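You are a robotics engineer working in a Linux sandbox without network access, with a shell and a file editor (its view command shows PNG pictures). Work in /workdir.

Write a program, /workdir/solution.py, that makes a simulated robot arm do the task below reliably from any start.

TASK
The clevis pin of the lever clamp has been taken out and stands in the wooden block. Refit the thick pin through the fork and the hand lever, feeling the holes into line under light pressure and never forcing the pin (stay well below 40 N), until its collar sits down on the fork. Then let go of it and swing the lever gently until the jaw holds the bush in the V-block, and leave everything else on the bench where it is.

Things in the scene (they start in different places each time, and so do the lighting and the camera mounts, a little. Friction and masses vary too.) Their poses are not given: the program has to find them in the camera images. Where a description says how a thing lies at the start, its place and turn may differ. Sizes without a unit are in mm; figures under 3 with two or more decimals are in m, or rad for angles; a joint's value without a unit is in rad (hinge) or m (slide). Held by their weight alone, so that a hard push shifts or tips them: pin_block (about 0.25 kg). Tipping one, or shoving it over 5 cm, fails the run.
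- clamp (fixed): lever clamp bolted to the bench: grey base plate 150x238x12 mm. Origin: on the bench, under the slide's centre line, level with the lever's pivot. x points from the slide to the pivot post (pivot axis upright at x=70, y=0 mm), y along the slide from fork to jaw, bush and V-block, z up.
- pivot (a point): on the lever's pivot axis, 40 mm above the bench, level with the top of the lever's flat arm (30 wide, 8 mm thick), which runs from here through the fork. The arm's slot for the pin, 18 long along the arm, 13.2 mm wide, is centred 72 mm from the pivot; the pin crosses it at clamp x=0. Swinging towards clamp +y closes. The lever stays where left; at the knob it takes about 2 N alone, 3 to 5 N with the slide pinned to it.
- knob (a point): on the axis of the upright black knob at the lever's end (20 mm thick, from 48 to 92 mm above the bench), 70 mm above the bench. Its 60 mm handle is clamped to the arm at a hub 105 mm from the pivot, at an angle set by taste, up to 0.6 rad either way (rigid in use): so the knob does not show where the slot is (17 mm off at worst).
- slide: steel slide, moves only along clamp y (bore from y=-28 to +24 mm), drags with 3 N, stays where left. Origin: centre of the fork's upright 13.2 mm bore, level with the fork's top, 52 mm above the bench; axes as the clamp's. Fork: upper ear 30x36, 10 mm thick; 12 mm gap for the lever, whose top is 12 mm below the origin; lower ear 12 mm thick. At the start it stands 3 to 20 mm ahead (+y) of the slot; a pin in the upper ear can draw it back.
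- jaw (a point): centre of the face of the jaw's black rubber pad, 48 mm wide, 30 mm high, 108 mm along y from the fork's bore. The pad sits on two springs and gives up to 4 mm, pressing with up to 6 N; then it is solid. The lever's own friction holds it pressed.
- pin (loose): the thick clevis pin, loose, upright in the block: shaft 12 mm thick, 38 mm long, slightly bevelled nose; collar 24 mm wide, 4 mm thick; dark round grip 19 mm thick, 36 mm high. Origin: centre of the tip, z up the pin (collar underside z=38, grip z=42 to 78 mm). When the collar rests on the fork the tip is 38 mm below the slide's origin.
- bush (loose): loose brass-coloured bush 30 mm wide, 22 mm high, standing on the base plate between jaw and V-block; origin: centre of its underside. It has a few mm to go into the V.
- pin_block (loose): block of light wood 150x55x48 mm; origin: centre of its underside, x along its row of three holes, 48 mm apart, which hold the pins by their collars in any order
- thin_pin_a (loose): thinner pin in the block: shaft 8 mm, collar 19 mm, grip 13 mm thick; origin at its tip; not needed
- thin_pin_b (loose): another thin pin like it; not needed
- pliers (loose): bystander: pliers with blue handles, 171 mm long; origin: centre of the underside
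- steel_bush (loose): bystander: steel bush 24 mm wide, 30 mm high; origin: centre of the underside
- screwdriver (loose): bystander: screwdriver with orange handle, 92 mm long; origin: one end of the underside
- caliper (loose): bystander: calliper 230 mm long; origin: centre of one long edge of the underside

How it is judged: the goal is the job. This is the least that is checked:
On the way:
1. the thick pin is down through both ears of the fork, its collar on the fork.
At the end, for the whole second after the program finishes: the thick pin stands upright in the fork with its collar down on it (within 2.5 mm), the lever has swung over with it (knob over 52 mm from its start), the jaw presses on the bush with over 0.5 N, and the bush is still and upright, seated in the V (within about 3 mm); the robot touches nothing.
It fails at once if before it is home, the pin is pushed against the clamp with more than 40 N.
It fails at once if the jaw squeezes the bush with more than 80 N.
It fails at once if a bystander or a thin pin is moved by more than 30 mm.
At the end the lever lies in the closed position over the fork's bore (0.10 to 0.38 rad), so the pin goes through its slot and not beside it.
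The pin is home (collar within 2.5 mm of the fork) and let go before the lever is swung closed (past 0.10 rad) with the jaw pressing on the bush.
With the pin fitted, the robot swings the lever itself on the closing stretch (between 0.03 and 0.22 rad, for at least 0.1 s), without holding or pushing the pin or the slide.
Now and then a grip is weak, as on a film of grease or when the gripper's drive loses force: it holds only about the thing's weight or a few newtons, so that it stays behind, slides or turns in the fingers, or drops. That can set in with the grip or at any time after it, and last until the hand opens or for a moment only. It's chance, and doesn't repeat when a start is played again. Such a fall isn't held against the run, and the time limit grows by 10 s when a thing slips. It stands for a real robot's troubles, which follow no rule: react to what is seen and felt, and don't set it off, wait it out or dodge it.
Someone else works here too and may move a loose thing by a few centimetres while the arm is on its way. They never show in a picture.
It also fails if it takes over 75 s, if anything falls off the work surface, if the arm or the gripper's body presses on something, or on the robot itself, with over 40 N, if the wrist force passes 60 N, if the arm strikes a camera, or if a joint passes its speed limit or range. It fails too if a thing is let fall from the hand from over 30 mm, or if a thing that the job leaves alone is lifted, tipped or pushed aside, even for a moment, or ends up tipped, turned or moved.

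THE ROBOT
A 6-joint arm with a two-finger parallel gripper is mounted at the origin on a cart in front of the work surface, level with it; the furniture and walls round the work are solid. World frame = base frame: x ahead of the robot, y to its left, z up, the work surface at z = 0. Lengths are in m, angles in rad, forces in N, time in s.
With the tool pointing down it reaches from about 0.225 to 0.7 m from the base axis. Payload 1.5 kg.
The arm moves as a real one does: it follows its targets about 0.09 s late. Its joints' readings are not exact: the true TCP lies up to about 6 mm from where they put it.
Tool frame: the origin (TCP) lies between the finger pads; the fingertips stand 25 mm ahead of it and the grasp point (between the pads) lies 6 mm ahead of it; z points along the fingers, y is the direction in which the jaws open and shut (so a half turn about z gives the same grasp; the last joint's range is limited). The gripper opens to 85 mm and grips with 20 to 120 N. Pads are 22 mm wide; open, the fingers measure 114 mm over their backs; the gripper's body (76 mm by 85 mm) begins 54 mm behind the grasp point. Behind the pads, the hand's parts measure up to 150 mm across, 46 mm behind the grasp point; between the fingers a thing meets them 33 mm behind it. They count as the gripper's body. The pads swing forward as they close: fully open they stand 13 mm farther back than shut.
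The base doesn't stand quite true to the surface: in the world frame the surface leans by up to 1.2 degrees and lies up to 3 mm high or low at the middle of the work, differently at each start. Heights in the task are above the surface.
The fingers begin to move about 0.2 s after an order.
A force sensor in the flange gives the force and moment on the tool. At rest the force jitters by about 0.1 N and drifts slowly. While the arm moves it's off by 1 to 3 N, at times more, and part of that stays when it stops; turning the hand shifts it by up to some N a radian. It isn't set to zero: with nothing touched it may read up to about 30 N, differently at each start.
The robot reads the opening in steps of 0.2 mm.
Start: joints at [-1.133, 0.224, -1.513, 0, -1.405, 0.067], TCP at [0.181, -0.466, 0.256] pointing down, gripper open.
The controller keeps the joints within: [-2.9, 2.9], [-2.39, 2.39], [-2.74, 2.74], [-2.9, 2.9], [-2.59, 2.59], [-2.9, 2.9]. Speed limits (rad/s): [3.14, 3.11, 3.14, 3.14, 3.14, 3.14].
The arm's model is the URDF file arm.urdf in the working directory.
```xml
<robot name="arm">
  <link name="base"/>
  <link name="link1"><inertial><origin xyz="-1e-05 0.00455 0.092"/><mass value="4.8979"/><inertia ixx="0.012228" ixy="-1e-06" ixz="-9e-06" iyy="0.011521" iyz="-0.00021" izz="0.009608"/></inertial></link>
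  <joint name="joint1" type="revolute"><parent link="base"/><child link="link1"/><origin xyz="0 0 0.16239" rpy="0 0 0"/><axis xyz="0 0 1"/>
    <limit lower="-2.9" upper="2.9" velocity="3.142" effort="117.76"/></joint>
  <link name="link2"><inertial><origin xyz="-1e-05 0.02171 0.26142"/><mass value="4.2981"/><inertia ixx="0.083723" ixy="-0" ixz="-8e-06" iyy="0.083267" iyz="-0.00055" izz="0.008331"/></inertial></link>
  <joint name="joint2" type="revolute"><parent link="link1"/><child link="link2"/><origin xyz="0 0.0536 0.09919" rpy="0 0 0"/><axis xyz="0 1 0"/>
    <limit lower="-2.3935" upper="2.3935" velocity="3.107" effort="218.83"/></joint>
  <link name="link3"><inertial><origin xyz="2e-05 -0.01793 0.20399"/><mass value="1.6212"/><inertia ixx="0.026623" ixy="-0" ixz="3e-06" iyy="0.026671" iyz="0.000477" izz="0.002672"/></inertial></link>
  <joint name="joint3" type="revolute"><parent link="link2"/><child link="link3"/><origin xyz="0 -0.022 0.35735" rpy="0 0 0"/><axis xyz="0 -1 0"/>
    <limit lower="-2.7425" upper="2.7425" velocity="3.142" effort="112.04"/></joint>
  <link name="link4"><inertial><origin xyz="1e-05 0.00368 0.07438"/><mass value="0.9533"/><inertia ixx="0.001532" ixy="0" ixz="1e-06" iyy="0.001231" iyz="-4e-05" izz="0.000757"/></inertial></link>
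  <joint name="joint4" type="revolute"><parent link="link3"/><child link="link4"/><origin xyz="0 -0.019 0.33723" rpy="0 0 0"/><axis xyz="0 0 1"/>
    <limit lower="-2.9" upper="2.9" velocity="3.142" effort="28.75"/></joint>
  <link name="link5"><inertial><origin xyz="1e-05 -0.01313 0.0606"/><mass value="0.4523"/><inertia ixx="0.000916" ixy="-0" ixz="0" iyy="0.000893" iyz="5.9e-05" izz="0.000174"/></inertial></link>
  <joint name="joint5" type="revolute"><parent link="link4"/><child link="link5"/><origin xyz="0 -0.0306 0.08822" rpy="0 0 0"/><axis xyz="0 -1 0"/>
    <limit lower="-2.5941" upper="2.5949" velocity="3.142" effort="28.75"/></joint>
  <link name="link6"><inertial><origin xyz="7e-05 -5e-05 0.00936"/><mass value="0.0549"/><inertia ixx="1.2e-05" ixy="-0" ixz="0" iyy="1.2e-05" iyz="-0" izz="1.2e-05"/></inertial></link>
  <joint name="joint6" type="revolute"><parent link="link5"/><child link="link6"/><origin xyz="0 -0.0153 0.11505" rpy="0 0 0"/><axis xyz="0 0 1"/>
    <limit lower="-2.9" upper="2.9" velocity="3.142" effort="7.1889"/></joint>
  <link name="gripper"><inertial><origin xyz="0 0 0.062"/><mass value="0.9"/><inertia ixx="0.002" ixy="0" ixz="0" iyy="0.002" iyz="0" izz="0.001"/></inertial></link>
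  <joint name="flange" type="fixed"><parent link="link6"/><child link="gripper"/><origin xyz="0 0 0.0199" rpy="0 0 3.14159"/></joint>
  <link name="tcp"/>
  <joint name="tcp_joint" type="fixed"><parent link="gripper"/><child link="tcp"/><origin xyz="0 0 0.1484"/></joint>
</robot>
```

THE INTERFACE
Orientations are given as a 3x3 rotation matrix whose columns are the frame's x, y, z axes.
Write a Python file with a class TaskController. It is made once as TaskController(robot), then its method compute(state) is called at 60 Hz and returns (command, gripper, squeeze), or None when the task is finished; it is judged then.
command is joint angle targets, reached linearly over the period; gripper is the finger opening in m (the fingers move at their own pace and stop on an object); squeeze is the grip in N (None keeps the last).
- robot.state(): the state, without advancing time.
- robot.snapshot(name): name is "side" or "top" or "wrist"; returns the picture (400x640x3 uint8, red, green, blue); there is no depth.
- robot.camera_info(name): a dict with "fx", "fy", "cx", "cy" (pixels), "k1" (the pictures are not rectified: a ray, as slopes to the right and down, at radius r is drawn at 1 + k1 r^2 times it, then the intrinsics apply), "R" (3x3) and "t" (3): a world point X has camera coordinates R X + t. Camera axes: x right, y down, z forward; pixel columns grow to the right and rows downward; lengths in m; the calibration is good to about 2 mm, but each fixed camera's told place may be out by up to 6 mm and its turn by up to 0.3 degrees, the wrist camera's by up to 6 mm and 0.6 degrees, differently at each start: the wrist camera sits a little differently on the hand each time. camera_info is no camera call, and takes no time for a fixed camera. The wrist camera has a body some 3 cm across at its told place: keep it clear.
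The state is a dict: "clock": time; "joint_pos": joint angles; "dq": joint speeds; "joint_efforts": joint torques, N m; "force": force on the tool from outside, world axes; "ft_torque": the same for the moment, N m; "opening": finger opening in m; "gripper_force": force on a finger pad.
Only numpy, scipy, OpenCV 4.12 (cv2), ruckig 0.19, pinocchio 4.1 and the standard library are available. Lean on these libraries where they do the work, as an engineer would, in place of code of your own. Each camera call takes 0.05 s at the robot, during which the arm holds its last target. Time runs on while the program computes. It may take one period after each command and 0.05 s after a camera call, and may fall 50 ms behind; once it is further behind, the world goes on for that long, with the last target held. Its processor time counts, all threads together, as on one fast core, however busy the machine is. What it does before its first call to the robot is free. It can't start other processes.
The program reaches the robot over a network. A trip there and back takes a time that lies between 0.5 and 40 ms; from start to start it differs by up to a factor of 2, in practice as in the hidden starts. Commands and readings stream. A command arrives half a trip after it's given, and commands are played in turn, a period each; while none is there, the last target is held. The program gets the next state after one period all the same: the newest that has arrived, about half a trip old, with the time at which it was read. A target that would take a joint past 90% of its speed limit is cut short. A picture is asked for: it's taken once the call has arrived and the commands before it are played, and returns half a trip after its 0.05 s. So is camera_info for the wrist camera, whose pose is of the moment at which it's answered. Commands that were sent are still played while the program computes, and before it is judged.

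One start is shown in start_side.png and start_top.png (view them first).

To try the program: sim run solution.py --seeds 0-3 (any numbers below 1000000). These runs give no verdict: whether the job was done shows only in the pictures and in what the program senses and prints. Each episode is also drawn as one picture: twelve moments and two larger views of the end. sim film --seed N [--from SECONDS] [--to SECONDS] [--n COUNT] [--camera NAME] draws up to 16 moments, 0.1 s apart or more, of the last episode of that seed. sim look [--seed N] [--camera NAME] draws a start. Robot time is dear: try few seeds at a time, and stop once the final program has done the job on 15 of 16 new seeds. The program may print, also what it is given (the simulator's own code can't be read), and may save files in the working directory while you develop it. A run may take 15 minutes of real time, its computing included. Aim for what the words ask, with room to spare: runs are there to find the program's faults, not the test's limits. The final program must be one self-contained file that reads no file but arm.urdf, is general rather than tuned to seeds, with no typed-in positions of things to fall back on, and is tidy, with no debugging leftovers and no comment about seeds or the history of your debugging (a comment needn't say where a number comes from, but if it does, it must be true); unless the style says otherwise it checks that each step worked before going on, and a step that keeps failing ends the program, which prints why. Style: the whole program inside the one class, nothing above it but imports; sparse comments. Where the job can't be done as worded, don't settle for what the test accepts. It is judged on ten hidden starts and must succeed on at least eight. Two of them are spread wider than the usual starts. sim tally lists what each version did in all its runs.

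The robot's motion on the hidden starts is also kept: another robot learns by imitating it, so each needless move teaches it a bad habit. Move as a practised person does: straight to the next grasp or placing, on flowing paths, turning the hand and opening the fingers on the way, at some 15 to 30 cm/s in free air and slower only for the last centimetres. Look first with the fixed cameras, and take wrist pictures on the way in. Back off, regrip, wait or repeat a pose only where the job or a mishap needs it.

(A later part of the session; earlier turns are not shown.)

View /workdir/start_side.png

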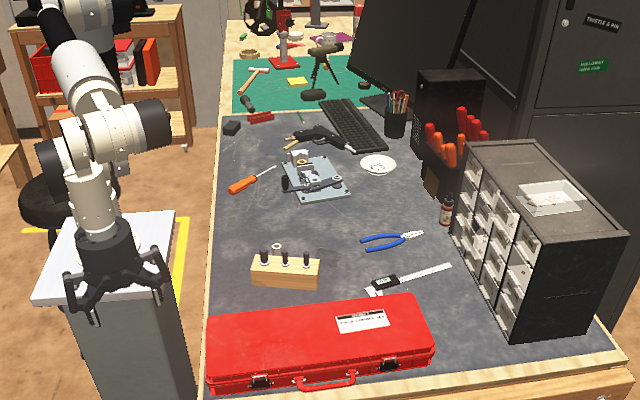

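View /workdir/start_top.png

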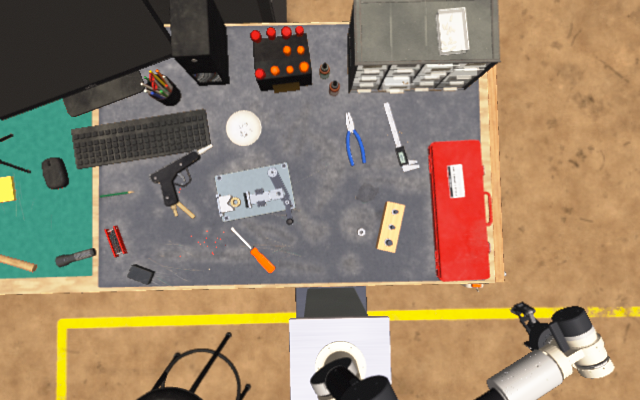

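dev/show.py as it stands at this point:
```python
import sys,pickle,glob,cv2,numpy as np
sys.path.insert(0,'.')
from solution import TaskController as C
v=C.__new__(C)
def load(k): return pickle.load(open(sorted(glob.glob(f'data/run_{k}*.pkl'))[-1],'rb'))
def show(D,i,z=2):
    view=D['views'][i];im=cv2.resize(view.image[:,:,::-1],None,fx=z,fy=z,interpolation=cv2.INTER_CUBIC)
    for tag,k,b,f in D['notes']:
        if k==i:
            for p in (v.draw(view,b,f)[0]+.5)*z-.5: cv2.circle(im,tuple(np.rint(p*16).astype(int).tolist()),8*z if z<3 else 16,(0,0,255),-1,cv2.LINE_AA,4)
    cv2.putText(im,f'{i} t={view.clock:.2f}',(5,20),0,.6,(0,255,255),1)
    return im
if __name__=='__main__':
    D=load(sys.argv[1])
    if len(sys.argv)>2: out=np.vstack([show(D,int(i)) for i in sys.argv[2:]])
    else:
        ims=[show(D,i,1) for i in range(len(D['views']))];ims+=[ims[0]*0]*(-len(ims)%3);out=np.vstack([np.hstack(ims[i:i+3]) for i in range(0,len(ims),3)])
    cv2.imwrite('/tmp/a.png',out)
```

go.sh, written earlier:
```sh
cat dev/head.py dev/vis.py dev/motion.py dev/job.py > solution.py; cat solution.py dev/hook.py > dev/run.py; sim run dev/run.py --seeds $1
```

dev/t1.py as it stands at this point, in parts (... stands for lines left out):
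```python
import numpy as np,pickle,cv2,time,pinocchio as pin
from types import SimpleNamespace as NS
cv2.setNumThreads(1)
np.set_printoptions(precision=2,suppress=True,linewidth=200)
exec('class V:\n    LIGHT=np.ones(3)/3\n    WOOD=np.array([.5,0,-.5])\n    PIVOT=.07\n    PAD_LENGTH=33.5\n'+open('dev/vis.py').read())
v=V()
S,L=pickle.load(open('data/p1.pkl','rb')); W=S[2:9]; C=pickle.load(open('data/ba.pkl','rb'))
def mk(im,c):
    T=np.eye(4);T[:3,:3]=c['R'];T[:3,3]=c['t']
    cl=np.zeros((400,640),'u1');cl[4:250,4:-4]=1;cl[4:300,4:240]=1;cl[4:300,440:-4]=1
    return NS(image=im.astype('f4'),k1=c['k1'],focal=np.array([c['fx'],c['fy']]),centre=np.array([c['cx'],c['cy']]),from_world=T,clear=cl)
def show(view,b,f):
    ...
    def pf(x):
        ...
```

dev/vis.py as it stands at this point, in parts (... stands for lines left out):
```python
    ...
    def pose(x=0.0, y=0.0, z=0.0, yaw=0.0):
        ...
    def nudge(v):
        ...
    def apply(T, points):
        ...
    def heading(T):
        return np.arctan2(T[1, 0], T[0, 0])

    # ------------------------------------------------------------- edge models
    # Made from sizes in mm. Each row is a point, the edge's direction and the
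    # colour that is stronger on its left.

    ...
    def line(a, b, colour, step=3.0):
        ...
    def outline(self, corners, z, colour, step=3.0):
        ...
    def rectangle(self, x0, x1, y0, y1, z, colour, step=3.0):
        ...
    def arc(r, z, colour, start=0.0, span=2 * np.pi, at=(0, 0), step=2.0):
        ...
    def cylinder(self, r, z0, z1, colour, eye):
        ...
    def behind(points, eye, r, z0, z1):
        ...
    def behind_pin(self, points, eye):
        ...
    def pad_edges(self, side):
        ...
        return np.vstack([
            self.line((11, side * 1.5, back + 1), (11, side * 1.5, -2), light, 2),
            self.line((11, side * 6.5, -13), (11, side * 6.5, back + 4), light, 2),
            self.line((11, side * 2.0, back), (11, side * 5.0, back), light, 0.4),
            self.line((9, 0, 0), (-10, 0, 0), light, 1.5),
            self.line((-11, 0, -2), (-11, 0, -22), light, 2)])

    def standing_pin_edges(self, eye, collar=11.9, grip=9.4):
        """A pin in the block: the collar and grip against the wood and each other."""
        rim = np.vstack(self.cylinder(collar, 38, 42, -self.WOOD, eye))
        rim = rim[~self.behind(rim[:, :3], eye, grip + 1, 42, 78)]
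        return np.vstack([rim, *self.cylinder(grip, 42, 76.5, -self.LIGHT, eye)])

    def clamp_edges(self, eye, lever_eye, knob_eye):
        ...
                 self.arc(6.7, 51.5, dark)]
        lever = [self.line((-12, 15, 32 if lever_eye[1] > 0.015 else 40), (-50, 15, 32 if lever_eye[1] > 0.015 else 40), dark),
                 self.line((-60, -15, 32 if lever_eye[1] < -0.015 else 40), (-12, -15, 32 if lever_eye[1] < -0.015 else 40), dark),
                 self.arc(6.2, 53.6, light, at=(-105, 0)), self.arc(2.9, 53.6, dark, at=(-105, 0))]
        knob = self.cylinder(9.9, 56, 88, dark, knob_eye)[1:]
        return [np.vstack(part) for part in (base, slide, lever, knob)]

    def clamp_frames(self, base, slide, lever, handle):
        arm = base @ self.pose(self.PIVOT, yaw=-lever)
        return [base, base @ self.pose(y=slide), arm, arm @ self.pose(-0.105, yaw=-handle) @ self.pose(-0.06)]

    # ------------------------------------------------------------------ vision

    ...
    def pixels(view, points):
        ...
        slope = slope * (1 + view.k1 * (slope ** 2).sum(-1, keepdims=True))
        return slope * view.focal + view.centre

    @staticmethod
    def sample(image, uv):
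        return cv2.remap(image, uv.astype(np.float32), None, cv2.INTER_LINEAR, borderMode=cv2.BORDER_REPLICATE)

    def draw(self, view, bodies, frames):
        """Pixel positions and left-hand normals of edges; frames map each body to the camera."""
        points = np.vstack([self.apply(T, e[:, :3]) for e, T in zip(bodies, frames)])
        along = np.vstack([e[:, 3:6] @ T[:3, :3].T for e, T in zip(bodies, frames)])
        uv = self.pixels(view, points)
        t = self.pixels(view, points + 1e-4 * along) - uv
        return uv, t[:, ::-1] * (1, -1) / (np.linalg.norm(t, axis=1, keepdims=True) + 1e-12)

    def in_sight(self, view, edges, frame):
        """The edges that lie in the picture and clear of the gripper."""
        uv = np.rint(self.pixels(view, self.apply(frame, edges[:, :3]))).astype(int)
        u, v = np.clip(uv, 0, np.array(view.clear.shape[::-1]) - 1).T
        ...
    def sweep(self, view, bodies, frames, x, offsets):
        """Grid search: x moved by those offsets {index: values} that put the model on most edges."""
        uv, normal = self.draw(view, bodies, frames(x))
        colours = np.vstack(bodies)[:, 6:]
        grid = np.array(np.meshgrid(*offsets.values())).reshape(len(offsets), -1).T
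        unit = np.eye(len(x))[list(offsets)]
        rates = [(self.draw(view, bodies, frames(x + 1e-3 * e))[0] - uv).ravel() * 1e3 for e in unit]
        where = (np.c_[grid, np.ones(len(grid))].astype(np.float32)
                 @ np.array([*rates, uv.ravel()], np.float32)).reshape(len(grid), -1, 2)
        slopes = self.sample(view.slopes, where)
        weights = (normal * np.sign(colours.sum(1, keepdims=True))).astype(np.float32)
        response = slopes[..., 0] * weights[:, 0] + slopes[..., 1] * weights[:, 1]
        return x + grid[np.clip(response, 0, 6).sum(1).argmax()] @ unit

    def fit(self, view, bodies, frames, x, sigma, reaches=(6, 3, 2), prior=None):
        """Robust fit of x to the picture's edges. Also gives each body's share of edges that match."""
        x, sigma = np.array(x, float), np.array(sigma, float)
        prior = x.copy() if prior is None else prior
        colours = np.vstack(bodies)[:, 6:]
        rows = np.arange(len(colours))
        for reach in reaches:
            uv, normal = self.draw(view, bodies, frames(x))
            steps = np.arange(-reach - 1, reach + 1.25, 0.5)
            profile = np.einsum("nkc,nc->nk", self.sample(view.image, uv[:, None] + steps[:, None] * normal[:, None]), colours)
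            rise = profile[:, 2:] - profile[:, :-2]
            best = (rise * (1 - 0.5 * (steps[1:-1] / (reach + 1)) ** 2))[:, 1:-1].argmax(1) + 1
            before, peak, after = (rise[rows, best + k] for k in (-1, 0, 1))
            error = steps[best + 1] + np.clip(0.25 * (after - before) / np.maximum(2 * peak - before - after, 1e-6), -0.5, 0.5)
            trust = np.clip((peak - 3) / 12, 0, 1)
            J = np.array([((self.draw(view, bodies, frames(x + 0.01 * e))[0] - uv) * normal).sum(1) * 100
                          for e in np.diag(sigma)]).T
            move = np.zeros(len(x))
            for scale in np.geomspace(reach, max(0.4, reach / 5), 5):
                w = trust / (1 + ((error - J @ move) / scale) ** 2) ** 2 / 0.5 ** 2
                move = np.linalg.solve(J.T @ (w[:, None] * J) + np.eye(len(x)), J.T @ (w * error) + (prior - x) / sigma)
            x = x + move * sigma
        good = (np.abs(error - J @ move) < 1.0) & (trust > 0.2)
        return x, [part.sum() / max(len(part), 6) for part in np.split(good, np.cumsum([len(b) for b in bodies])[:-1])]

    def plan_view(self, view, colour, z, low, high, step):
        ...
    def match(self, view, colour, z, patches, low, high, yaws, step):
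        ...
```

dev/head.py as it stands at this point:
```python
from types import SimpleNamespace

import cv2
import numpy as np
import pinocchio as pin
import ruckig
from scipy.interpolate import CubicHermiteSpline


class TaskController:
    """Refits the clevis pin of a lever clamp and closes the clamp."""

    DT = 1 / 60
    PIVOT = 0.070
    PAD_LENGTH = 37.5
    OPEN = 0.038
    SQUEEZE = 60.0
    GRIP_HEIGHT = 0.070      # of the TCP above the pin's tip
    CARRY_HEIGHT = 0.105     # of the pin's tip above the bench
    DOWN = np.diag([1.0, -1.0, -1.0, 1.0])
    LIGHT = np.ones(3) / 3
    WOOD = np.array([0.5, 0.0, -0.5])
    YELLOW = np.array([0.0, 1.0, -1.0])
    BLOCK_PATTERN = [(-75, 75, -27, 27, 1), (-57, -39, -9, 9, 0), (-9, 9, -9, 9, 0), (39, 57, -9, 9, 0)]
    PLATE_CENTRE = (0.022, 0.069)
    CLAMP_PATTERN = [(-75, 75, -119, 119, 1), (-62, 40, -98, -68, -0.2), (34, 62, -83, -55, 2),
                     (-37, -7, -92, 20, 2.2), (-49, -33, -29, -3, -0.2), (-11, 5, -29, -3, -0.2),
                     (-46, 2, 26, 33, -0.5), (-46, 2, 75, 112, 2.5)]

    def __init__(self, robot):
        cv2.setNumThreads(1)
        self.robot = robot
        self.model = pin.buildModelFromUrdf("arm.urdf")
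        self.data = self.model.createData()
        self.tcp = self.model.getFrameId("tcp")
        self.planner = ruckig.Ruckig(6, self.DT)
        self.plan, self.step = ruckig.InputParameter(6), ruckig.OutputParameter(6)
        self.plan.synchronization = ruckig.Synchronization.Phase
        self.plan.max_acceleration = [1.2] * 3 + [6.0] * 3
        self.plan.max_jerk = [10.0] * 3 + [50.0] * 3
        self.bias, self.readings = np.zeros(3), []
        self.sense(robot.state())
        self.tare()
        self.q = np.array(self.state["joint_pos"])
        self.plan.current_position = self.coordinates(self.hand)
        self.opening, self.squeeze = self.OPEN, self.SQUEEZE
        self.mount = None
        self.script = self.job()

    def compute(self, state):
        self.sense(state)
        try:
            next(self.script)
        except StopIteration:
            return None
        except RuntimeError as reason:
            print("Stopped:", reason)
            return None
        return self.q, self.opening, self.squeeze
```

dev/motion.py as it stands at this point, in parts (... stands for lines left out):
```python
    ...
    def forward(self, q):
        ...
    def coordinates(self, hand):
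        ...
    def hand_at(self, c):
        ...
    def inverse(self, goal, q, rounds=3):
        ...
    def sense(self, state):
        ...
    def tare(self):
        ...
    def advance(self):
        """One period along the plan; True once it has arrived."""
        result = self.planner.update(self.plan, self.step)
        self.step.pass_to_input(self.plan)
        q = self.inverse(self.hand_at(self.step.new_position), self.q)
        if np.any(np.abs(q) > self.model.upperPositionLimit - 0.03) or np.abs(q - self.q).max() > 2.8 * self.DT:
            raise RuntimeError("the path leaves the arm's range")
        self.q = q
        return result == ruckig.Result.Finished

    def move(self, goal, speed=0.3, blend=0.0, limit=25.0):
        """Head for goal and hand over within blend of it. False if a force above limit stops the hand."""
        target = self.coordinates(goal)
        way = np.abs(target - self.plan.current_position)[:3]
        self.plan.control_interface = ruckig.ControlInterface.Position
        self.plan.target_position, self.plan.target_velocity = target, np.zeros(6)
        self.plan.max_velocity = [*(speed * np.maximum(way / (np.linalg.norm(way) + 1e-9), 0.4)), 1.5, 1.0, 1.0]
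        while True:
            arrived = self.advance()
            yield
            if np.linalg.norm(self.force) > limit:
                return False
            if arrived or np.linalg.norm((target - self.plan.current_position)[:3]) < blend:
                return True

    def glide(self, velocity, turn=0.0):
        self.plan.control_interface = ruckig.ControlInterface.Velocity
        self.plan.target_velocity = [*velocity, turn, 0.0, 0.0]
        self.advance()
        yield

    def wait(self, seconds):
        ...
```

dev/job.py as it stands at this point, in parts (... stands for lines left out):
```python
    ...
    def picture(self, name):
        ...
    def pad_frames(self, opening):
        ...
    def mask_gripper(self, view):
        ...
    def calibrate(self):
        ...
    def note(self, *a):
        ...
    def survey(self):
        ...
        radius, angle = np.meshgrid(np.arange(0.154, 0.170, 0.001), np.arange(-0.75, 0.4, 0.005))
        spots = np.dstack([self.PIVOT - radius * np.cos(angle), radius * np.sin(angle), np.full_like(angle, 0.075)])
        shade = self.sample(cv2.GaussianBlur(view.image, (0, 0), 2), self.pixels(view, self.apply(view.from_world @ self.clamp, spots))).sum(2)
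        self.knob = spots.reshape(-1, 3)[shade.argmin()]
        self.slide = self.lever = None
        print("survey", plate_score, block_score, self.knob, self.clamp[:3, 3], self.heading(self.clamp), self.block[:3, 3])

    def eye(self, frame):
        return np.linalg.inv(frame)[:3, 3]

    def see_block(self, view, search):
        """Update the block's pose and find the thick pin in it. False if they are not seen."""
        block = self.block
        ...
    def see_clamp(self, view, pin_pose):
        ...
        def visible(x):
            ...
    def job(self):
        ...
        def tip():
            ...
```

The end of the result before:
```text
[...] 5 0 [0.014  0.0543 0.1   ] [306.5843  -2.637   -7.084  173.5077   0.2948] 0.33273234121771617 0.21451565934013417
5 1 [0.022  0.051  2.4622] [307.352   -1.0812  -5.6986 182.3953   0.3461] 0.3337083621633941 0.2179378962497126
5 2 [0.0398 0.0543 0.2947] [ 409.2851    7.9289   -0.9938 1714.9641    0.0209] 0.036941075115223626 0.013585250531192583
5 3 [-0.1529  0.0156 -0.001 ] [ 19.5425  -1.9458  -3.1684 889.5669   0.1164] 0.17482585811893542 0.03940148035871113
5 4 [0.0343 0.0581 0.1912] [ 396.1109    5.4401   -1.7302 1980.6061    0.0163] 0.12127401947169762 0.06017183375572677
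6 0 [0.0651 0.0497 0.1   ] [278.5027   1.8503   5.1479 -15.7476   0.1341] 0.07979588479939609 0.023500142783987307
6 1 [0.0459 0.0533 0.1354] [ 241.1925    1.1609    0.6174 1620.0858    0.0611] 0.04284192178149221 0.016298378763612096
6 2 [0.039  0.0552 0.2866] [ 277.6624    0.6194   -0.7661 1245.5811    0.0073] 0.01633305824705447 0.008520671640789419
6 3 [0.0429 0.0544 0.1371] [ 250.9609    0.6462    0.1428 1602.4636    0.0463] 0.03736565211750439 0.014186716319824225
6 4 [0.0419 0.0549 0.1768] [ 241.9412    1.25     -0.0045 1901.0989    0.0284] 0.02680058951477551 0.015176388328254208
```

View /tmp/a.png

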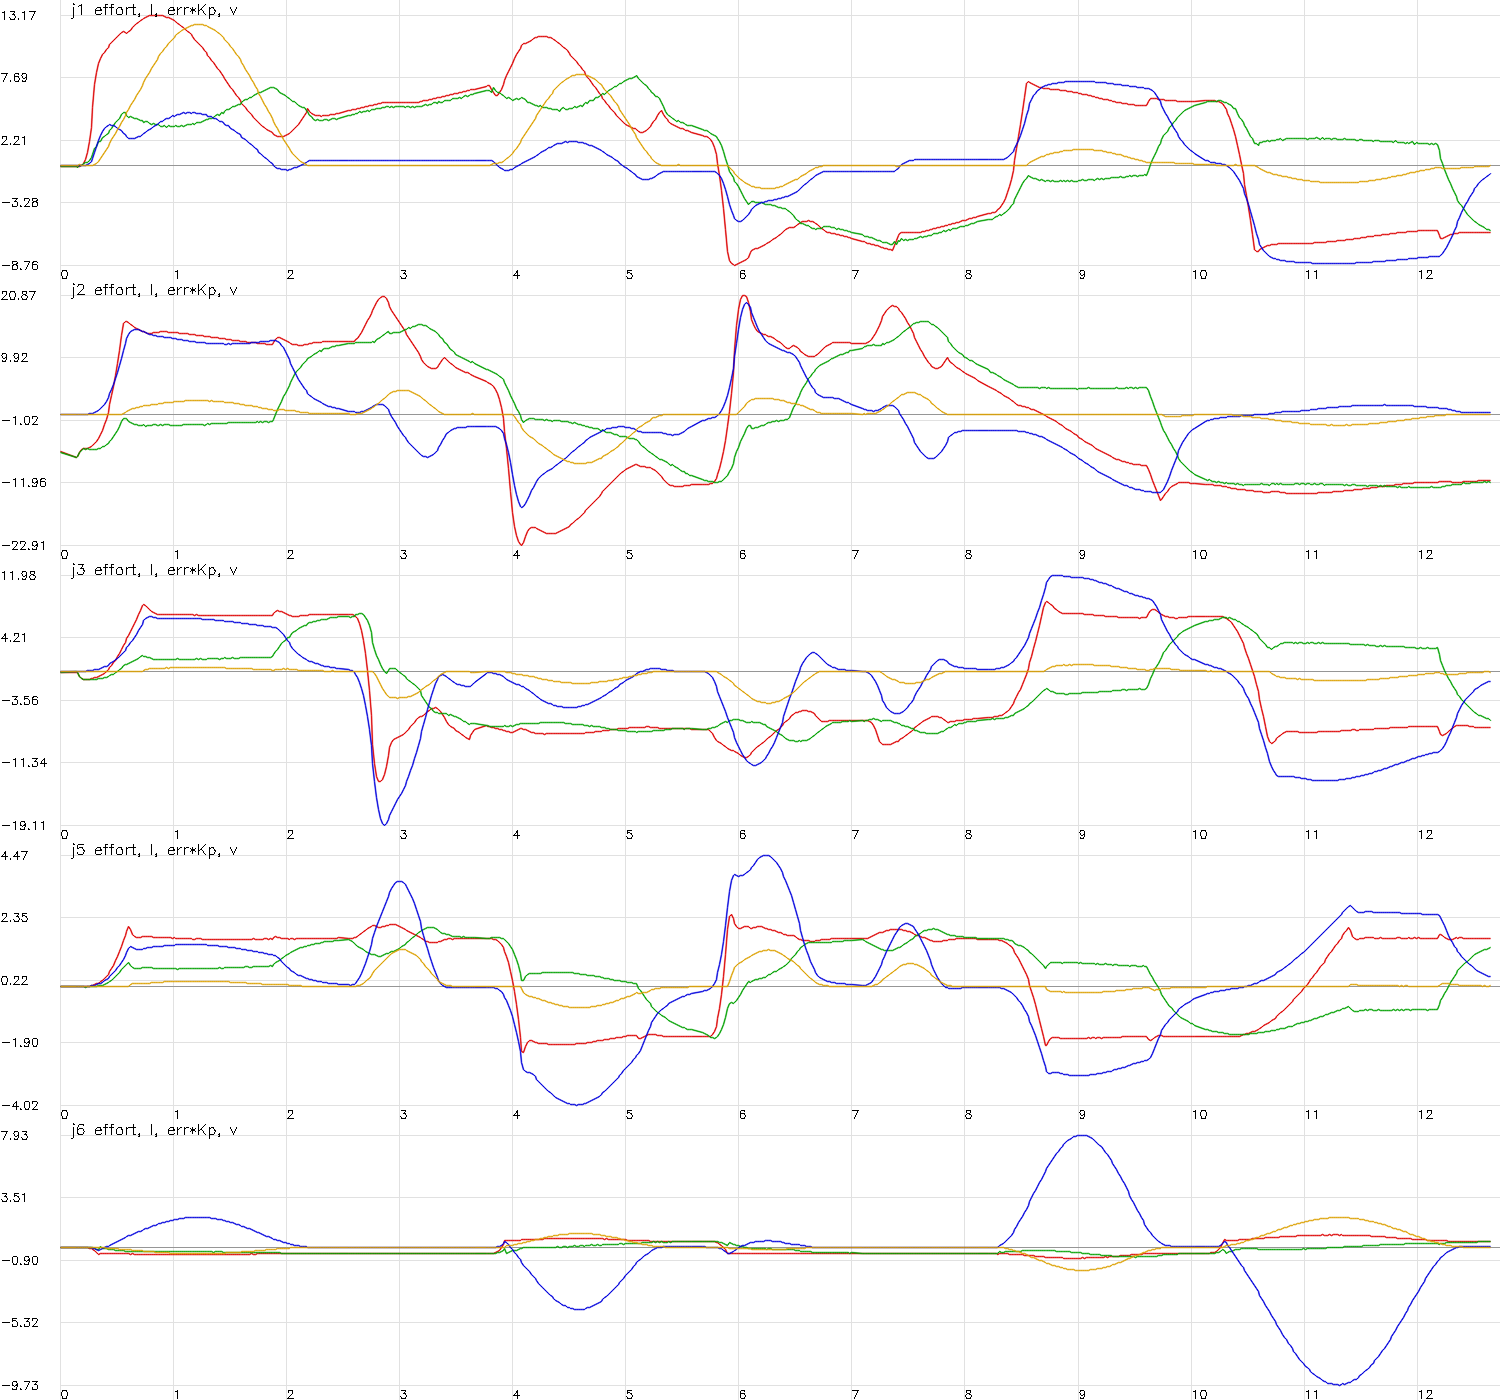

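```bash
cd /workdir; cat > dev/t4.py <<'E'
import sys;sys.path.insert(0,'dev')
from show import *
from scipy.optimize import least_squares
np.set_printoptions(precision=2,suppress=True,linewidth=200)
D=load('000')
for k in (2,3):
    view=D['views'][k];view.image=view.image.astype('f4')
    F=[f for tag,i,b,f in D['notes'] if i==k and tag=='pin'];F=F[len(F)//2][0];eye=v.eye(F)
    rim=np.vstack(v.cylinder(11.8,38,42,-v.WOOD,eye));rim=rim[~v.behind(rim[:,:3],eye,10.5,42,78)]
    foot,sides,top=v.cylinder(9.2,44,75.5,-v.LIGHT,eye)
    S=lambda s:np.diag([1+s,1+s,1,1])
    fr=lambda x:[F@v.pose(x[0],x[1])@M for M in (S(x[2]/.0118),S(x[3]/.0092)@v.pose(z=x[4]),S(x[3]/.0092),S(x[3]/.0092)@v.pose(z=x[5]))]
    x,q=v.fit(view,[rim,foot,sides,top],fr,np.zeros(6),[.002]*6,(4,2,2));print(eye*1e3,x*1e3,q)
for k in (4,5,6,7):
    view=D['views'][k];view.image=view.image.astype('f4')
    F=view.mount@v.pose(z=.0695)@v.DOWN;eye=v.eye(F)
    b=[v.arc(11.8,42,v.LIGHT,-.7,1.4,step=.7),v.arc(9.2,44,-v.LIGHT,-1,2,step=.7),v.arc(9.2,75.5,-v.LIGHT,np.pi-.9,1.8,step=.7),v.cylinder(5.9,4,11,-v.LIGHT,eye)[1]]
    fr=lambda x:[F@v.pose(x[2*i],x[2*i+1]) for i in range(3)]+[F@v.pose(0,x[6])]
    x,q=v.fit(view,b,fr,np.zeros(7),[.002]*7,(4,2,2));print(x*1e3,q)
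# how far the block moved
N=[n for n in D['notes'] if n[0]=='block'][-1];B=np.linalg.inv(D['views'][3].from_world)@N[3][0]
for k in (3,4,5,6,11):
    view=D['views'][k];view.image=view.image.astype('f4');o=view.from_world@B
    e=v.in_sight(view,v.rectangle(-75,75,-27.5,27.5,48,v.WOOD,4),o)
    x,q=v.fit(view,[e],lambda x:[o@v.pose(*x)],np.zeros(4),[.003,.003,.0005,.03],(8,4,2));print(k,x*1e3,q)
E
python3 dev/t4.py
```

```text
[ 19.67   6.71 289.34] [ 0.14  0.02 -0.03  0.06  0.56  0.25] [np.float64(1.0), np.float64(1.0), np.float64(1.0), np.float64(1.0)]
[ 68.03   7.9  232.64] [ 0.18 -0.04 -0.08  0.14  4.2  -1.31] [np.float64(1.0), np.float64(1.0), np.float64(1.0), np.float64(1.0)]
[ 0.01  0.07 -1.92 -0.23 -0.   -0.07  0.  ] [np.float64(1.0), np.float64(1.0), np.float64(0.9583333333333334), np.float64(0.0)]
[ 0.    0.07 -1.92 -0.21 -1.2  -1.43  0.07] [np.float64(1.0), np.float64(1.0), np.float64(0.20833333333333334), np.float64(0.6666666666666666)]
[-0.    0.08 -1.93 -0.24 -0.13 -0.28  0.06] [np.float64(1.0), np.float64(1.0), np.float64(0.9166666666666666), np.float64(0.6666666666666666)]
[-0.    0.07 -1.93 -0.23 -0.15 -0.09  0.11] [np.float64(1.0), np.float64(1.0), np.float64(0.8333333333333334), np.float64(0.6666666666666666)]
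3 [ 0.01 -0.01 -0.01  0.16] [np.float64(0.9659090909090909)]
4 [-0.46  0.02  0.52  2.09] [np.float64(1.0)]
5 [-0.26  2.66 -0.03 -7.99] [np.float64(0.9452054794520548)]
6 [-0.86  2.51 -0.03 -7.48] [np.float64(1.0)]
11 [-0.62  2.48  0.1  -6.98] [np.float64(0.9452054794520548)]
```

```bash
cd /workdir; python3 - <<'E'
import re
s=open('dev/vis.py').read()
a=s.index("    def standing_pin_edges");b=s.index("    def clamp_frames")
s=s[:a]+'''    def grip_edges(self, eye):
        return np.vstack(self.cylinder(9.25, 48.4, 75, -self.LIGHT, eye))

    def stored_pin_edges(self, eye):
        rim = np.vstack(self.cylinder(11.8, 38, 42, -self.WOOD, eye))
        return np.vstack([rim[~self.behind(rim[:, :3], eye, 10.5, 42, 78)], self.grip_edges(eye)])

    def held_pin_edges(self, eye):
        """What shows between the pads: collar and grip foot, then the ends, whose background varies."""
        front = np.vstack([self.arc(11.8, 42, self.LIGHT, -0.7, 1.4, step=1), self.arc(9.25, 48.4, -self.LIGHT, -1, 2, step=1)])
        ends = [self.arc(9.25, 75, colour, np.pi - 0.9, 1.8, step=1.5) for colour in (self.LIGHT, -self.LIGHT)]
        return [front, np.vstack([*ends, self.cylinder(5.9, 4, 11, -self.LIGHT, eye)[1]])]

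    def clamp_edges(self, lever_eye, knob_eye):
        """Edges of the base, the slide, the lever and the knob, each in its own frame."""
        light, dark = self.LIGHT, -self.LIGHT
        base = [self.outline([(-53, 150), (-53, -50), (97, -50), (97, 188), (45, 188)], 10.5, light, 10),
                self.arc(4, 46, dark, at=(70, 0)),
                self.outline([(-24, 141), (-18, 141), (-2, 156)], 52, light),
                self.outline([(2, 156), (18, 141), (24, 141)], 52, light),
                self.rectangle(-27.5, -10.5, 40, 66, 33.5, dark), self.rectangle(10.5, 27.5, 40, 66, 33.5, dark)]
        slide = [self.outline([(-15, 20), (-15, -14), (15, -14), (15, 20)], 52, light, 2), self.arc(6.7, 51.5, dark)]
        front, back = (32 if side * lever_eye[1] > 0.015 else 40 for side in (1, -1))
        lever = [self.line((-12, 15, front), (-48, 15, front), dark), self.line((-54, -15, back), (-12, -15, back), dark),
                 self.arc(13.8, 41.5, light, np.pi - 1, 2),
                 self.arc(6.2, 53.6, light, at=(-105, 0)), self.arc(2.9, 53.6, dark, at=(-105, 0))]
        knob = self.cylinder(9.9, 56, 88, dark, knob_eye)[1:]
        return [np.vstack(part) for part in (base, slide, lever, knob)]

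'''+s[b:]
s=s.replace("** 2) ** 2 / 0.5 ** 2","** 2) ** 2 / 0.3 ** 2")
s=s.replace('''    def draw(self, view, bodies, frames):
        """Pixel positions and left-hand normals of edges; frames map each body to the camera."""
        points = np.vstack([self.apply(T, e[:, :3]) for e, T in zip(bodies, frames)])
        along = np.vstack([e[:, 3:6] @ T[:3, :3].T for e, T in zip(bodies, frames)])
        uv = self.pixels(view, points)
        t = self.pixels(view, points + 1e-4 * along) - uv
''','''    def project(self, view, bodies, frames):
        """Pixel positions of edges; frames map each body to the camera."""
        return self.pixels(view, np.vstack([self.apply(T, e[:, :3]) for e, T in zip(bodies, frames)]))

    def draw(self, view, bodies, frames):
        """Pixel positions and left-hand normals of edges."""
        uv = self.project(view, bodies, frames)
        t = self.project(view, [e[:, :3] + 1e-4 * e[:, 3:6] for e in bodies], frames) - uv
''')
s=s.replace("self.draw(view, bodies, frames(x + 1e-3 * e))[0]","self.project(view, bodies, frames(x + 1e-3 * e))").replace("self.draw(view, bodies, frames(x + 0.01 * e))[0]","self.project(view, bodies, frames(x + 0.01 * e))")
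s=s.replace('''        return np.arctan2(T[1, 0], T[0, 0])
''','''        return np.arctan2(T[1, 0], T[0, 0])

    @staticmethod
    def eye(to_camera):
        return np.linalg.inv(to_camera)[:3, 3]
''')
open('dev/vis.py','w').write(s)

s=open('dev/head.py').read()
s=s.replace("    DOWN =","""    FORK_TOP, LEVER_TOP, HOME = 0.052, 0.040, 0.014
    STICTION = np.array([3.1, 3.2, 3.4, 3.4, 3.6, 1.4]) * 1e-3   # joint friction over servo stiffness
    DOWN =""")
s=s.replace("        self.mount = None\n","        self.sliding, self.absorbed, self.lead = np.zeros((3, 6))\n        self.mount = self.held = None\n")
s=s.replace("return self.q, self.opening","return self.q + self.lead, self.opening")
open('dev/head.py','w').write(s)

s=open('dev/motion.py').read()
s=s.replace('''        self.q = q
        return result == ruckig.Result.Finished
''','''        self.offset_friction(q - self.q)
        self.q = q
        return result == ruckig.Result.Finished

    def offset_friction(self, change):
        """Lead each joint by its stiction, less what the servo's integrator has taken over.

        That integrator works only while the arm is slow and touches nothing.
        """
        self.sliding += (np.sign(change) - self.sliding) * np.minimum(1, np.abs(change) / 4e-4)
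        if np.abs(change).max() < 0.3 * self.DT and np.linalg.norm(self.force) < 4.5:
            self.absorbed += 4 * self.DT * self.lead
        self.lead = self.STICTION * self.sliding - self.absorbed
''')
s=s.replace('''limit=25.0):
        """Head for goal and hand over within blend of it. False if a force above limit stops the hand."""''','''limit=25.0, pickup=1.2):
        """Head for goal and hand over within blend of it. False if a force above limit or a lost pin stops it."""''')
s=s.replace('''        while True:
            arrived''','''        self.plan.max_acceleration = [pickup] * 3 + [6.0] * 3
        while True:
            arrived''')
s=s.replace('''            if np.linalg.norm(self.force) > limit:
                return False''','''            if np.linalg.norm(self.force) > limit or self.pin_lost():
                yield from self.halt()
                return False''')
s=s.replace('''        self.plan.target_velocity = [*velocity, turn, 0.0, 0.0]
        self.advance()
        yield
''','''        self.plan.max_acceleration = [1.5] * 3 + [6.0] * 3
        self.plan.target_velocity = [*velocity, turn, 0.0, 0.0]
        reached = self.advance()
        yield
        return reached

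    def halt(self):
        while not (yield from self.glide(np.zeros(3))):
            pass
''')
open('dev/motion.py','w').write(s)

s=open('dev/job.py').read()
a=s.index("    def eye(self")
s=s[:a]+'''    def see_block(self, search):
        """Update the block's pose and find the thick pin in it. False if they are not seen."""
        view = self.picture("wrist")
        top = self.rectangle(-75, 75, -27.5, 27.5, 48, self.WOOD, 4)
        if search:
            centre, height = self.block[:2, 3], self.block[2, 3]
            yaws = self.heading(self.block) + np.radians(range(-30, 31, 6))
            rough, _ = self.match(view, self.YELLOW, height + 0.048, self.BLOCK_PATTERN, centre - 0.08, centre + 0.08, yaws, 0.003)
            rough[2, 3] = height
            origin = view.from_world @ rough
            x, (share,) = self.fit(view, [self.in_sight(view, top, origin)], lambda x: [origin @ self.nudge(x)],
                                   np.zeros(6), [0.004, 0.004, 0.006, 0.01, 0.01, 0.05], (12, 5, 2))
            if share < 0.55:
                return False
            self.block = rough @ self.nudge(x)
        origin = view.from_world @ self.block
        sigma = [0.002, 0.002, 0.002, 0.008, 0.008, 0.01, 0.0015, 0.0015]
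        found = []
        for hole in (-0.048, 0, 0.048) if search else (self.hole,):
            place = lambda x: [self.nudge(x), self.nudge(x) @ self.pose(hole + x[6], x[7], 0.010)]
            frames = lambda x: [origin @ T for T in place(x)]
            now = frames(np.zeros(8))
            bodies = [self.in_sight(view, e, T) for e, T in zip((top, self.stored_pin_edges(self.eye(now[1]))), now)]
            x, shares = self.fit(view, bodies, frames, np.zeros(8), sigma, (4, 2) if search else (6, 3, 2))
            self.note("block", view, bodies, frames(x), x, shares)
            found.append((min(shares), hole, place(x)))
        share, hole, (block, stored) = max(found, key=lambda f: f[0])
        if share < 0.6:
            return False
        self.hole, self.pin, self.block = hole, self.block @ stored, self.block @ block
        return True

    def see_held_pin(self, view):
        """Update how the pin sits in the fingers. False if it is not seen there."""
        centre = self.held @ self.pose(z=0.058)
        place = lambda x: centre @ self.nudge([x[0], x[1], x[2], 0, x[3], 0]) @ self.pose(z=-0.058)
        frames = lambda x: [self.mount @ place(x)] * 2
        bodies = self.held_pin_edges(self.eye(self.mount @ self.held))
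        x, shares = self.fit(view, bodies, frames, np.zeros(4), [0.0003, 0.0003, 0.0008, 0.005], (2, 2))
        if shares[0] < 0.8:
            x = self.sweep(view, bodies, frames, np.zeros(4), {
                0: [-0.002, 0, 0.002], 2: np.arange(-0.032, 0.012, 0.001), 3: np.linspace(-0.3, 0.3, 21)})
            bodies = self.held_pin_edges(self.eye(frames(x)[0]))
            x, shares = self.fit(view, bodies, frames, x, [0.001, 0.0005, 0.003, 0.03])
        self.note("held", view, bodies, frames(x), x, shares)
        if shares[0] < 0.6:
            return False
        self.held = place(x)
        return True

    def see_clamp(self, view, pin_pose, knob=False):
        """Update the clamp's pose and its joints, leaving out what the pin hides. False if they are not seen."""
        first = self.slide is None
        origin = view.from_world @ self.clamp
        to_pin = np.linalg.inv(view.from_world @ pin_pose)
        frames = lambda x: self.clamp_frames(origin @ self.nudge(x), *x[6:])

        def visible(x):
            now = frames(x)
            parts = self.clamp_edges(self.eye(now[2]), self.eye(now[3]))[:4 if knob else 3]
            parts = [e[~self.behind_pin(self.apply(to_pin @ T, e[:, :3]), to_pin[:3, 3])] for e, T in zip(parts, now)]
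            return [self.in_sight(view, e, T) for e, T in zip(parts, now)]

        x = np.r_[np.zeros(6), (-0.01, -0.25, 0) if first else (self.slide, self.lever, self.handle)]
        if first:
            span = np.linspace(-0.024, 0.024, 25)
            x = self.sweep(view, visible(x)[:1], frames, x, {0: span, 1: span, 2: [-0.005, 0, 0.005], 5: [-0.015, 0, 0.015]})
            x, _ = self.fit(view, visible(x)[:1], frames, x, [0.004] * 3 + [0.015] * 3 + [1e-3] * 3, (5, 2))
        spans = (np.arange(-0.02, 0.035, 0.0005), np.arange(-0.3, 0.3, 0.004), np.arange(-0.3, 0.3, 0.01))
        for k, part in enumerate(visible(x)[1:], 1):
            x = self.sweep(view, [part], lambda x: frames(x)[k:], x, {5 + k: spans[k - 1]})
        bodies = visible(x)
        x, shares = self.fit(view, bodies, frames, x, [0.002] * 3 + [0.002 if knob else 0.008] * 3 + [0.002, 0.03, 0.06], (4, 2, 2))
        self.note("clamp", view, bodies, frames(x), x, shares)
        if min(shares) < 0.4:
            return False
        self.clamp = self.clamp @ self.nudge(x)
        self.slide, self.lever, self.handle = x[6:]
        if first:
            seen = self.apply(np.linalg.inv(self.clamp_frames(np.eye(4), *x[6:])[2]), self.knob)
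            self.handle = np.arctan2(seen[1], -seen[0] - 0.105)
        return True

    def see_pin_and_clamp(self):
        view = self.picture("wrist")
        return self.see_held_pin(view) and self.see_clamp(view, view.hand @ self.held)

    def see_bush(self, view):
        """The bush's place in the clamp's frame, or None."""
        origin = view.from_world @ self.clamp @ self.pose(y=self.SEAT)
        rings = [np.vstack([self.arc(14.7, 34, self.WOOD), self.arc(8, 34, -self.WOOD)])]
        frames = lambda x: [origin @ self.pose(*x)]
        x, (share,) = self.fit(view, rings, frames, np.zeros(2), [0.004] * 2, (8, 3, 2))
        self.note("bush", view, rings, frames(x), x, share)
        return x + (0, self.SEAT) if share > 0.3 else None

    # -------------------------------------------------------- fetching the pin

    def pin_lost(self):
        return self.held is not None and self.state["opening"] < 0.014

    def tip(self):
        """The held pin's tip in the clamp's frame."""
        return (np.linalg.inv(self.clamp) @ self.hand @ self.held)[:3, 3]

    def grasp(self, pin_pose):
        """Close the fingers on the grip of a pin that lies at pin_pose."""
        self.opening = 0.0
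        deadline = self.state["clock"] + 1.0
        openings = []
        while self.state["clock"] < deadline:
            yield from self.wait(self.DT)
            openings.append(self.state["opening"])
            if len(openings) > 4 and openings[-1] < 0.022 and np.ptp(openings[-4:]) < 0.0003:
                break
        if not 0.015 < self.state["opening"] < 0.022:
            return False
        held = np.linalg.inv(self.hand) @ pin_pose
        centre = self.apply(held, (0, 0, 0.058)) * (1, 0, 1)
        self.held = self.nudge([*centre, 0, np.arctan2(-held[0, 2], -held[2, 2]), 0]) @ self.DOWN @ self.pose(z=-0.058)
        return True

    def release(self):
        self.held, self.opening = None, self.OPEN
        deadline = self.state["clock"] + 1.0
        while self.state["opening"] < 0.026 and self.state["clock"] < deadline:
            yield from self.wait(self.DT)

    def rise(self, height, blend=0.0):
        """Straight up until the TCP is at that height above the bench."""
        goal = self.hand_at(self.plan.current_position)
        goal[2, 3] = max(goal[2, 3], self.block[2, 3] + height)
        return (yield from self.move(goal, 0.25, blend))

    def take_from_block(self):
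        """True once the thick pin is gripped and clear of the block."""
        yield from self.move(self.block @ self.pose(-0.045, 0, 0.185) @ self.DOWN)
        if not self.see_block(search=True):
            return False
        yield from self.move(self.pin @ self.pose(z=self.GRIP_HEIGHT + 0.045) @ self.DOWN)
        if not self.see_block(search=False):
            return False
        self.tare()
        if not (yield from self.move(self.pin @ self.pose(z=self.GRIP_HEIGHT) @ self.DOWN, 0.15, limit=8, pickup=0.7)):
            return False
        if not (yield from self.grasp(self.pin)):
            return False
        if self.slide is None:
            self.clamp[2, 3] = self.block[2, 3]
        above = self.hand_at(self.plan.current_position) @ self.pose(z=0.008 - self.CARRY_HEIGHT)
        return (yield from self.move(above, 0.2, blend=0.04, pickup=0.7))

    # --------------------------------------------------------- fitting the pin

    def over(self, x, y, z):
        """The hand pose that puts the pin upright with its tip there in the clamp's frame."""
        return self.clamp @ self.pose(x, y, z) @ np.linalg.inv(self.held)

    def slot(self):
        return self.PIVOT * np.tan(self.lever)

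    def feel(self, down, push, along=None):
        """One period of lowering the pin with at most push N, giving way sideways unless drawing along y."""
        R = self.clamp[:3, :3]
        force = R.T @ self.force
        velocity = np.clip(0.0007 * (force - np.clip(force, -1, 1)), -0.004, 0.004)
        if along is not None:
            velocity[1] = along * np.clip((14 + np.sign(along) * force[1]) / 5, 0, 1)
        velocity[2] = -down * np.clip(1.3 * (1 - force[2] / push), 0, 1) + 0.001 * np.clip(force[2] - push - 8, 0, 8)
        yield from self.glide(R @ velocity)

    def lower(self, floor, speed, push=6.0):
        """Lower the tip to floor. False if something holds it up first."""
        pressed = 0.0
        deadline = self.state["clock"] + 2 + 3 * abs(self.tip()[2] - floor) / speed
        while self.tip()[2] > floor:
            pressed = pressed + self.DT if self.force[2] > 0.75 * push else 0.0
            if pressed > 0.15 or self.pin_lost() or self.state["clock"] > deadline:
                yield from self.halt()
                return False
            yield from self.feel(speed, push)
        return True

    def line_up(self):
        """Draw the slide along with the pin until the pin, pressing lightly on the lever, sinks into its slot."""
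        way = 1 if self.slot() > self.slide + 0.001 else -1
        left = lambda: way * (self.slot() - self.tip()[1])
        deadline = self.state["clock"] + 6
        while self.tip()[2] > self.LEVER_TOP - 0.003:
            if left() < -0.003 or self.pin_lost() or self.state["clock"] > deadline:
                yield from self.halt()
                return False
            height = self.tip()[2] - self.LEVER_TOP
            if left() > 0.0035:
                down, along = np.clip(4 * (height - 0.002), 0, 0.02), min(0.03, 3 * left() - 0.003)
            elif self.force[2] > 2.0:
                down, along = 0.007, 0.005
            else:
                down, along = 0.008, np.clip(2 * left(), 0, 0.002)
            yield from self.feel(down, 4.0, way * along)
        return True

    def carry(self):
        """Bring the pin over the fork and take a first look at it."""
        y = -0.015 if self.slide is None else self.slide
        if not (yield from self.move(self.over(-0.003, y, self.CARRY_HEIGHT), blend=0.035)):
            return False
        return (yield from self.move(self.over(-0.003, y, self.FORK_TOP + 0.03))) and self.see_pin_and_clamp()

    def insert(self):
        """From over the fork. True once the collar is down on it."""
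        nudges = iter([(0, 0), (0, 0), (0.0012, 0), (-0.0012, 0), (0, 0.0012), (0, -0.0012)])
        for _ in range(8):
            if self.tip()[2] > self.FORK_TOP - 0.004:
                dx, dy = next(nudges, (0, 0))
                if not (yield from self.move(self.over(0, self.slide, self.FORK_TOP + 0.006), 0.12, pickup=0.7)):
                    return False
                if not self.see_pin_and_clamp():
                    return False
                self.tare()
                yield from self.move(self.over(dx, self.slide + dy, self.FORK_TOP + 0.001), 0.025, blend=0.002, limit=8)
                going = yield from self.lower(self.FORK_TOP - 0.005, 0.014)
            else:
                going = True
            if going and self.tip()[2] > self.LEVER_TOP - 0.003:
                going = yield from self.line_up()
            for floor, speed, push in ((0.028, 0.014, 10), (0.020, 0.025, 10), (0.008, 0.010, 8)):
                going = going and (yield from self.lower(floor, speed, push))
            yield from self.halt()
            print("stop", self.state["clock"], self.tip(), self.force)
            if self.pin_lost() or not self.see_pin_and_clamp():
                return False
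            if self.tip()[2] < self.HOME + 0.0025:
                return True
        raise RuntimeError("the pin will not go through the fork under light pressure")

    # ------------------------------------------------------- closing the clamp

    def fitted_pin(self):
        return self.clamp @ self.pose(0, self.slide, self.HOME)

    def knob_polar(self):
        """The knob's distance from the pivot and its angle about it."""
        x, y = self.clamp_frames(np.eye(4), self.slide, self.lever, self.handle)[3][:2, 3]
        return np.hypot(self.PIVOT - x, y), np.arctan2(y, self.PIVOT - x)

    def at_knob(self, radius, angle, height):
        return self.clamp @ self.pose(self.PIVOT, yaw=-angle) @ self.pose(-radius, 0, height) @ self.DOWN

    def swing(self):
        """Push the knob round with the inside of a finger until the jaw is solid. True if the bush is held."""
        yield from self.rise(0.132, blend=0.03)
        yield from self.move(self.at_knob(*self.knob_polar(), 0.132))
        if not self.see_clamp(self.picture("wrist"), self.fitted_pin(), knob=True):
            return False
        radius, angle = self.knob_polar()
        offset = angle - self.lever + (self.OPEN / 2 - 0.010) / radius
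        self.tare()
        if not (yield from self.move(self.at_knob(radius, angle, 0.087), 0.15, blend=0.004, limit=10, pickup=0.8)):
            return False
        solid = np.arctan((self.SEAT - 0.015 - 0.104) / self.PIVOT)
        speed = 0.0
        while True:
            x, y, _ = self.apply(np.linalg.inv(self.clamp), self.plan.current_position[:3])
            angle = np.arctan2(y, self.PIVOT - x)
            here, ahead = self.at_knob(radius, angle, 0.087), self.at_knob(radius, angle + 0.001, 0.087)
            tangent = (ahead - here)[:3, 3] / (0.001 * radius)
            if -self.force @ tangent > 12 or angle - offset > 0.42:
                break
            speed = min(speed + 0.3 * self.DT, np.clip(2.5 * radius * (solid + offset - angle), 0.012, 0.09))
            yield from self.glide(speed * tangent + 6 * (here[:3, 3] - self.plan.current_position[:3]), -speed / radius)
        print("swung", self.state["clock"], angle - offset, self.force)
        self.lever = angle - offset
        self.slide = self.slot()
        yield from self.move(self.at_knob(radius, angle - 0.035, 0.095), 0.1, blend=0.006, limit=40, pickup=0.8)
        yield from self.move(self.at_knob(radius, angle - 0.045, 0.15), 0.2)
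        view = self.picture("wrist")
        if not self.see_clamp(view, self.fitted_pin(), knob=True):
            return False
        bush = self.see_bush(view)
        print("end", bush, self.slide, self.lever)
        return bush is not None and np.hypot(bush[0], bush[1] - self.SEAT) < 0.003 and self.slide + 0.108 > bush[1] - 0.014

    def job(self):
        self.survey()
        self.calibrate()
        if not ((yield from self.take_from_block()) and (yield from self.carry()) and (yield from self.insert())):
            print("FAILED", self.state["clock"], self.state["opening"])
            yield from self.wait(0.5)
            self.picture("wrist")
            return
        yield from self.release()
        print("RESULT", (yield from self.swing()))
'''
open('dev/job.py','w').write(s)
s=open('dev/head.py').read().replace("    PAD_LENGTH","    SEAT = 0.1365            # clamp y of the bush in the V\n    PAD_LENGTH");open('dev/head.py','w').write(s)
E
sh dev/go.sh 0-1
```

```text
seed 0: ran (12.98 s, 0.12 s of it while the program computed)
  peaks (forces smoothed over 0.04 s; joint_speed as a share of its limit): {'wrist_N': 15.89, 'joint_speed': 0.29}
  printed:
    survey 0.8975953459739685 0.9769591093063354 [-0.0891 -0.0398  0.075 ] [0.5276 0.0651 0.    ] 0.051006229992601244 [ 0.6206 -0.0895  0.    ]
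      0.00 calib [-3.3  2.5 -1.5  8.6 -6.1 -3.4] [0.95 0.98]
      2.26 block [ 0.1  0.1  0.1  2.1 -1.5  0.2 -3.2 -0.8] [1.   0.19]
      2.26 block [-0.1 -0.2 -0.1 -3.2  3.3 -0.2 -0.3 -0.1] [1. 1.]
      2.26 block [-0.  -0.   0.  -0.8  0.1 -0.   2.6 -1.4] [1.   0.31]
      2.91 block [-0.7 -0.  -1.2 -0.  -4.9 -0.2 -0.3 -0. ] [0.96 1.  ]
      5.53 held [-0.2  0.1  0.3  2. ] [1.   0.31]
      5.53 clamp [   3.    -1.6    0.2   19.   -16.8   11.1   -7.7 -283.9    0. ] [0.97 0.95 0.93]
      6.10 held [ 0.2 -0.   0.6 -3.5] [1.   0.46]
      6.10 clamp [  -0.3   -0.1    0.1   -0.6   -1.2    0.1   -7.9 -286.5  108. ] [0.9  0.9  0.92]
    stop 9.7167 [ 0.0004 -0.0198  0.0164] [-2.7746 -1.4841 15.1916]
      9.72 held [-0.1 -0.  -0.1  2.2] [1.   0.42]
      9.72 clamp [  -0.6   -0.4   -0.3    2.6   -6.1    0.3  -19.6 -280.4  108. ] [0.6 1.  1. ]
    stop 9.9833 [ 0.0008 -0.0195  0.0166] [-2.8315 -1.4829 15.0562]
      9.98 held [-0.  -0.  -0.   0.4] [0.97 0.35]
      9.98 clamp [   0.    -0.    -0.     0.2   -0.4    0.1  -19.6 -279.7  108. ] [0.6 1.  1. ]
    stop 10.25 [ 0.0008 -0.0194  0.0166] [-2.8644 -1.5084 15.3188]
      10.25 held [ 0.   0.  -0.   0.3] [1.   0.38]
      10.25 clamp [  -0.    -0.    -0.    -0.2    0.1   -0.1  -19.6 -280.   108. ] [0.6 1.  1. ]
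    stop 10.5167 [ 0.0008 -0.0194  0.0166] [-2.76   -1.3833 15.2419]
      10.52 held [ 0.  -0.   0.   0.1] [1.   0.42]
      10.52 clamp [  -0.     0.     0.    -0.1    0.2   -0.1  -19.6 -280.   108. ] [0.59 1.   1.  ]
    stop 10.7833 [ 0.0008 -0.0195  0.0166] [-2.8173 -1.504  15.2931]
      10.78 held [-0.  -0.  -0.   0.5] [1.   0.38]
      10.78 clamp [  -0.    -0.     0.     0.1    0.1   -0.   -19.6 -280.   108. ] [0.59 1.   1.  ]
    stop 11.05 [ 0.0008 -0.0194  0.0166] [-1.8067 -1.3075 14.1024]
      11.05 held [ 0.   0.   0.  -0.4] [1.   0.38]
      11.05 clamp [   0.     0.    -0.1    0.4   -0.9    0.4  -19.6 -280.2  108. ] [0.59 1.   1.  ]
    stop 11.3 [ 0.0008 -0.0194  0.0168] [-1.5983 -1.3154 13.803 ]
      11.30 held [ 0.   0.   0.  -0.3] [1.   0.38]
      11.30 clamp [  -0.     0.    -0.     0.    -0.    -0.1  -19.6 -280.3  108. ] [0.59 1.   1.  ]
    stop 11.55 [ 0.0008 -0.0194  0.0168] [-1.6397 -1.1969 13.9984]
      11.55 held [-0.  -0.  -0.  -0.1] [1.   0.35]
      11.55 clamp [   0.     0.     0.     0.2   -0.2    0.   -19.6 -280.3  108. ] [0.59 1.   1.  ]
    Stopped: the pin will not go through the fork under light pressure
    saved run_001_2058
seed 1: ran (16.65 s, 0.12 s of it while the program computed)
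  peaks (forces smoothed over 0.04 s; joint_speed as a share of its limit): {'wrist_N': 12.56, 'joint_speed': 0.29}
  printed:
    survey 0.8856638669967651 0.9558274149894714 [-0.0893 -0.039   0.075 ] [0.5767 0.0514 0.    ] 0.26724592632966293 [ 0.6242 -0.1344  0.    ]
      0.00 calib [-2.5 -3.5 -0.7  4.5 -5.3 -2.2] [0.97 0.95]
      2.22 block [-0.4 -0.3 -0.4 -5.9 13.5 -0.3 -0.2  0. ] [1. 1.]
      2.22 block [-0.   0.2 -0.1  4.4 -0.2 -0.1 -2.9 -2.1] [1.   0.21]
      2.22 block [-0.   0.1 -0.1  1.6  1.   0.  -1.2  0.1] [1.   0.28]
      2.87 block [-0.6  0.1 -0.5  2.1 -2.5  1.1 -0.3  0. ] [0.95 0.93]
      5.53 held [-0.2 -0.  -0.4  2.9] [1.   0.58]
      5.53 clamp [   8.   -11.4   -1.9    3.6    3.9    8.8   -8.  -251.1    0. ] [0.92 0.93 1.  ]
      6.13 held [-0.1  0.  -0.2  1.1] [1.   0.54]
      6.13 clamp [  -0.5    0.    -0.7    3.7   -4.3   -0.5   -8.  -254.8   30.7] [0.75 0.92 1.  ]
    stop 9.9833 [ 0.     -0.0184  0.0164] [-2.5588 -0.1198 11.0677]
      9.98 held [-0.1 -0.  -0.   1.1] [1.   0.31]
      9.98 clamp [  -0.4   -0.    -0.1   -0.4   -5.1    1.2  -18.2 -255.1   30.7] [0.59 1.   1.  ]
      11.28 clamp [   1.3    0.3    1.4   -0.6   -1.8    0.9  -30.8 -248.5   63.3] [0.87 0.52 1.   0.97]
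    swung 14.525 0.30367835506620006 [  4.4129 -12.6472  -4.7519]
      15.22 clamp [  1.3   0.9   0.7  -6.4  -0.2  -1.2  17.2 261.2  67.2] [0.81 1.   1.   0.97]
      15.22 bush [-0.4  0.4] 0.75
    end [-0.0004  0.1369] 0.0171765305683815 0.2611705123928465
    RESULT True
    saved run_002_2060
seed 0 drawn, picture: /workdir/pics/film_5_0.png
seed 1 drawn, picture: /workdir/pics/film_5_1.png
2 run
```

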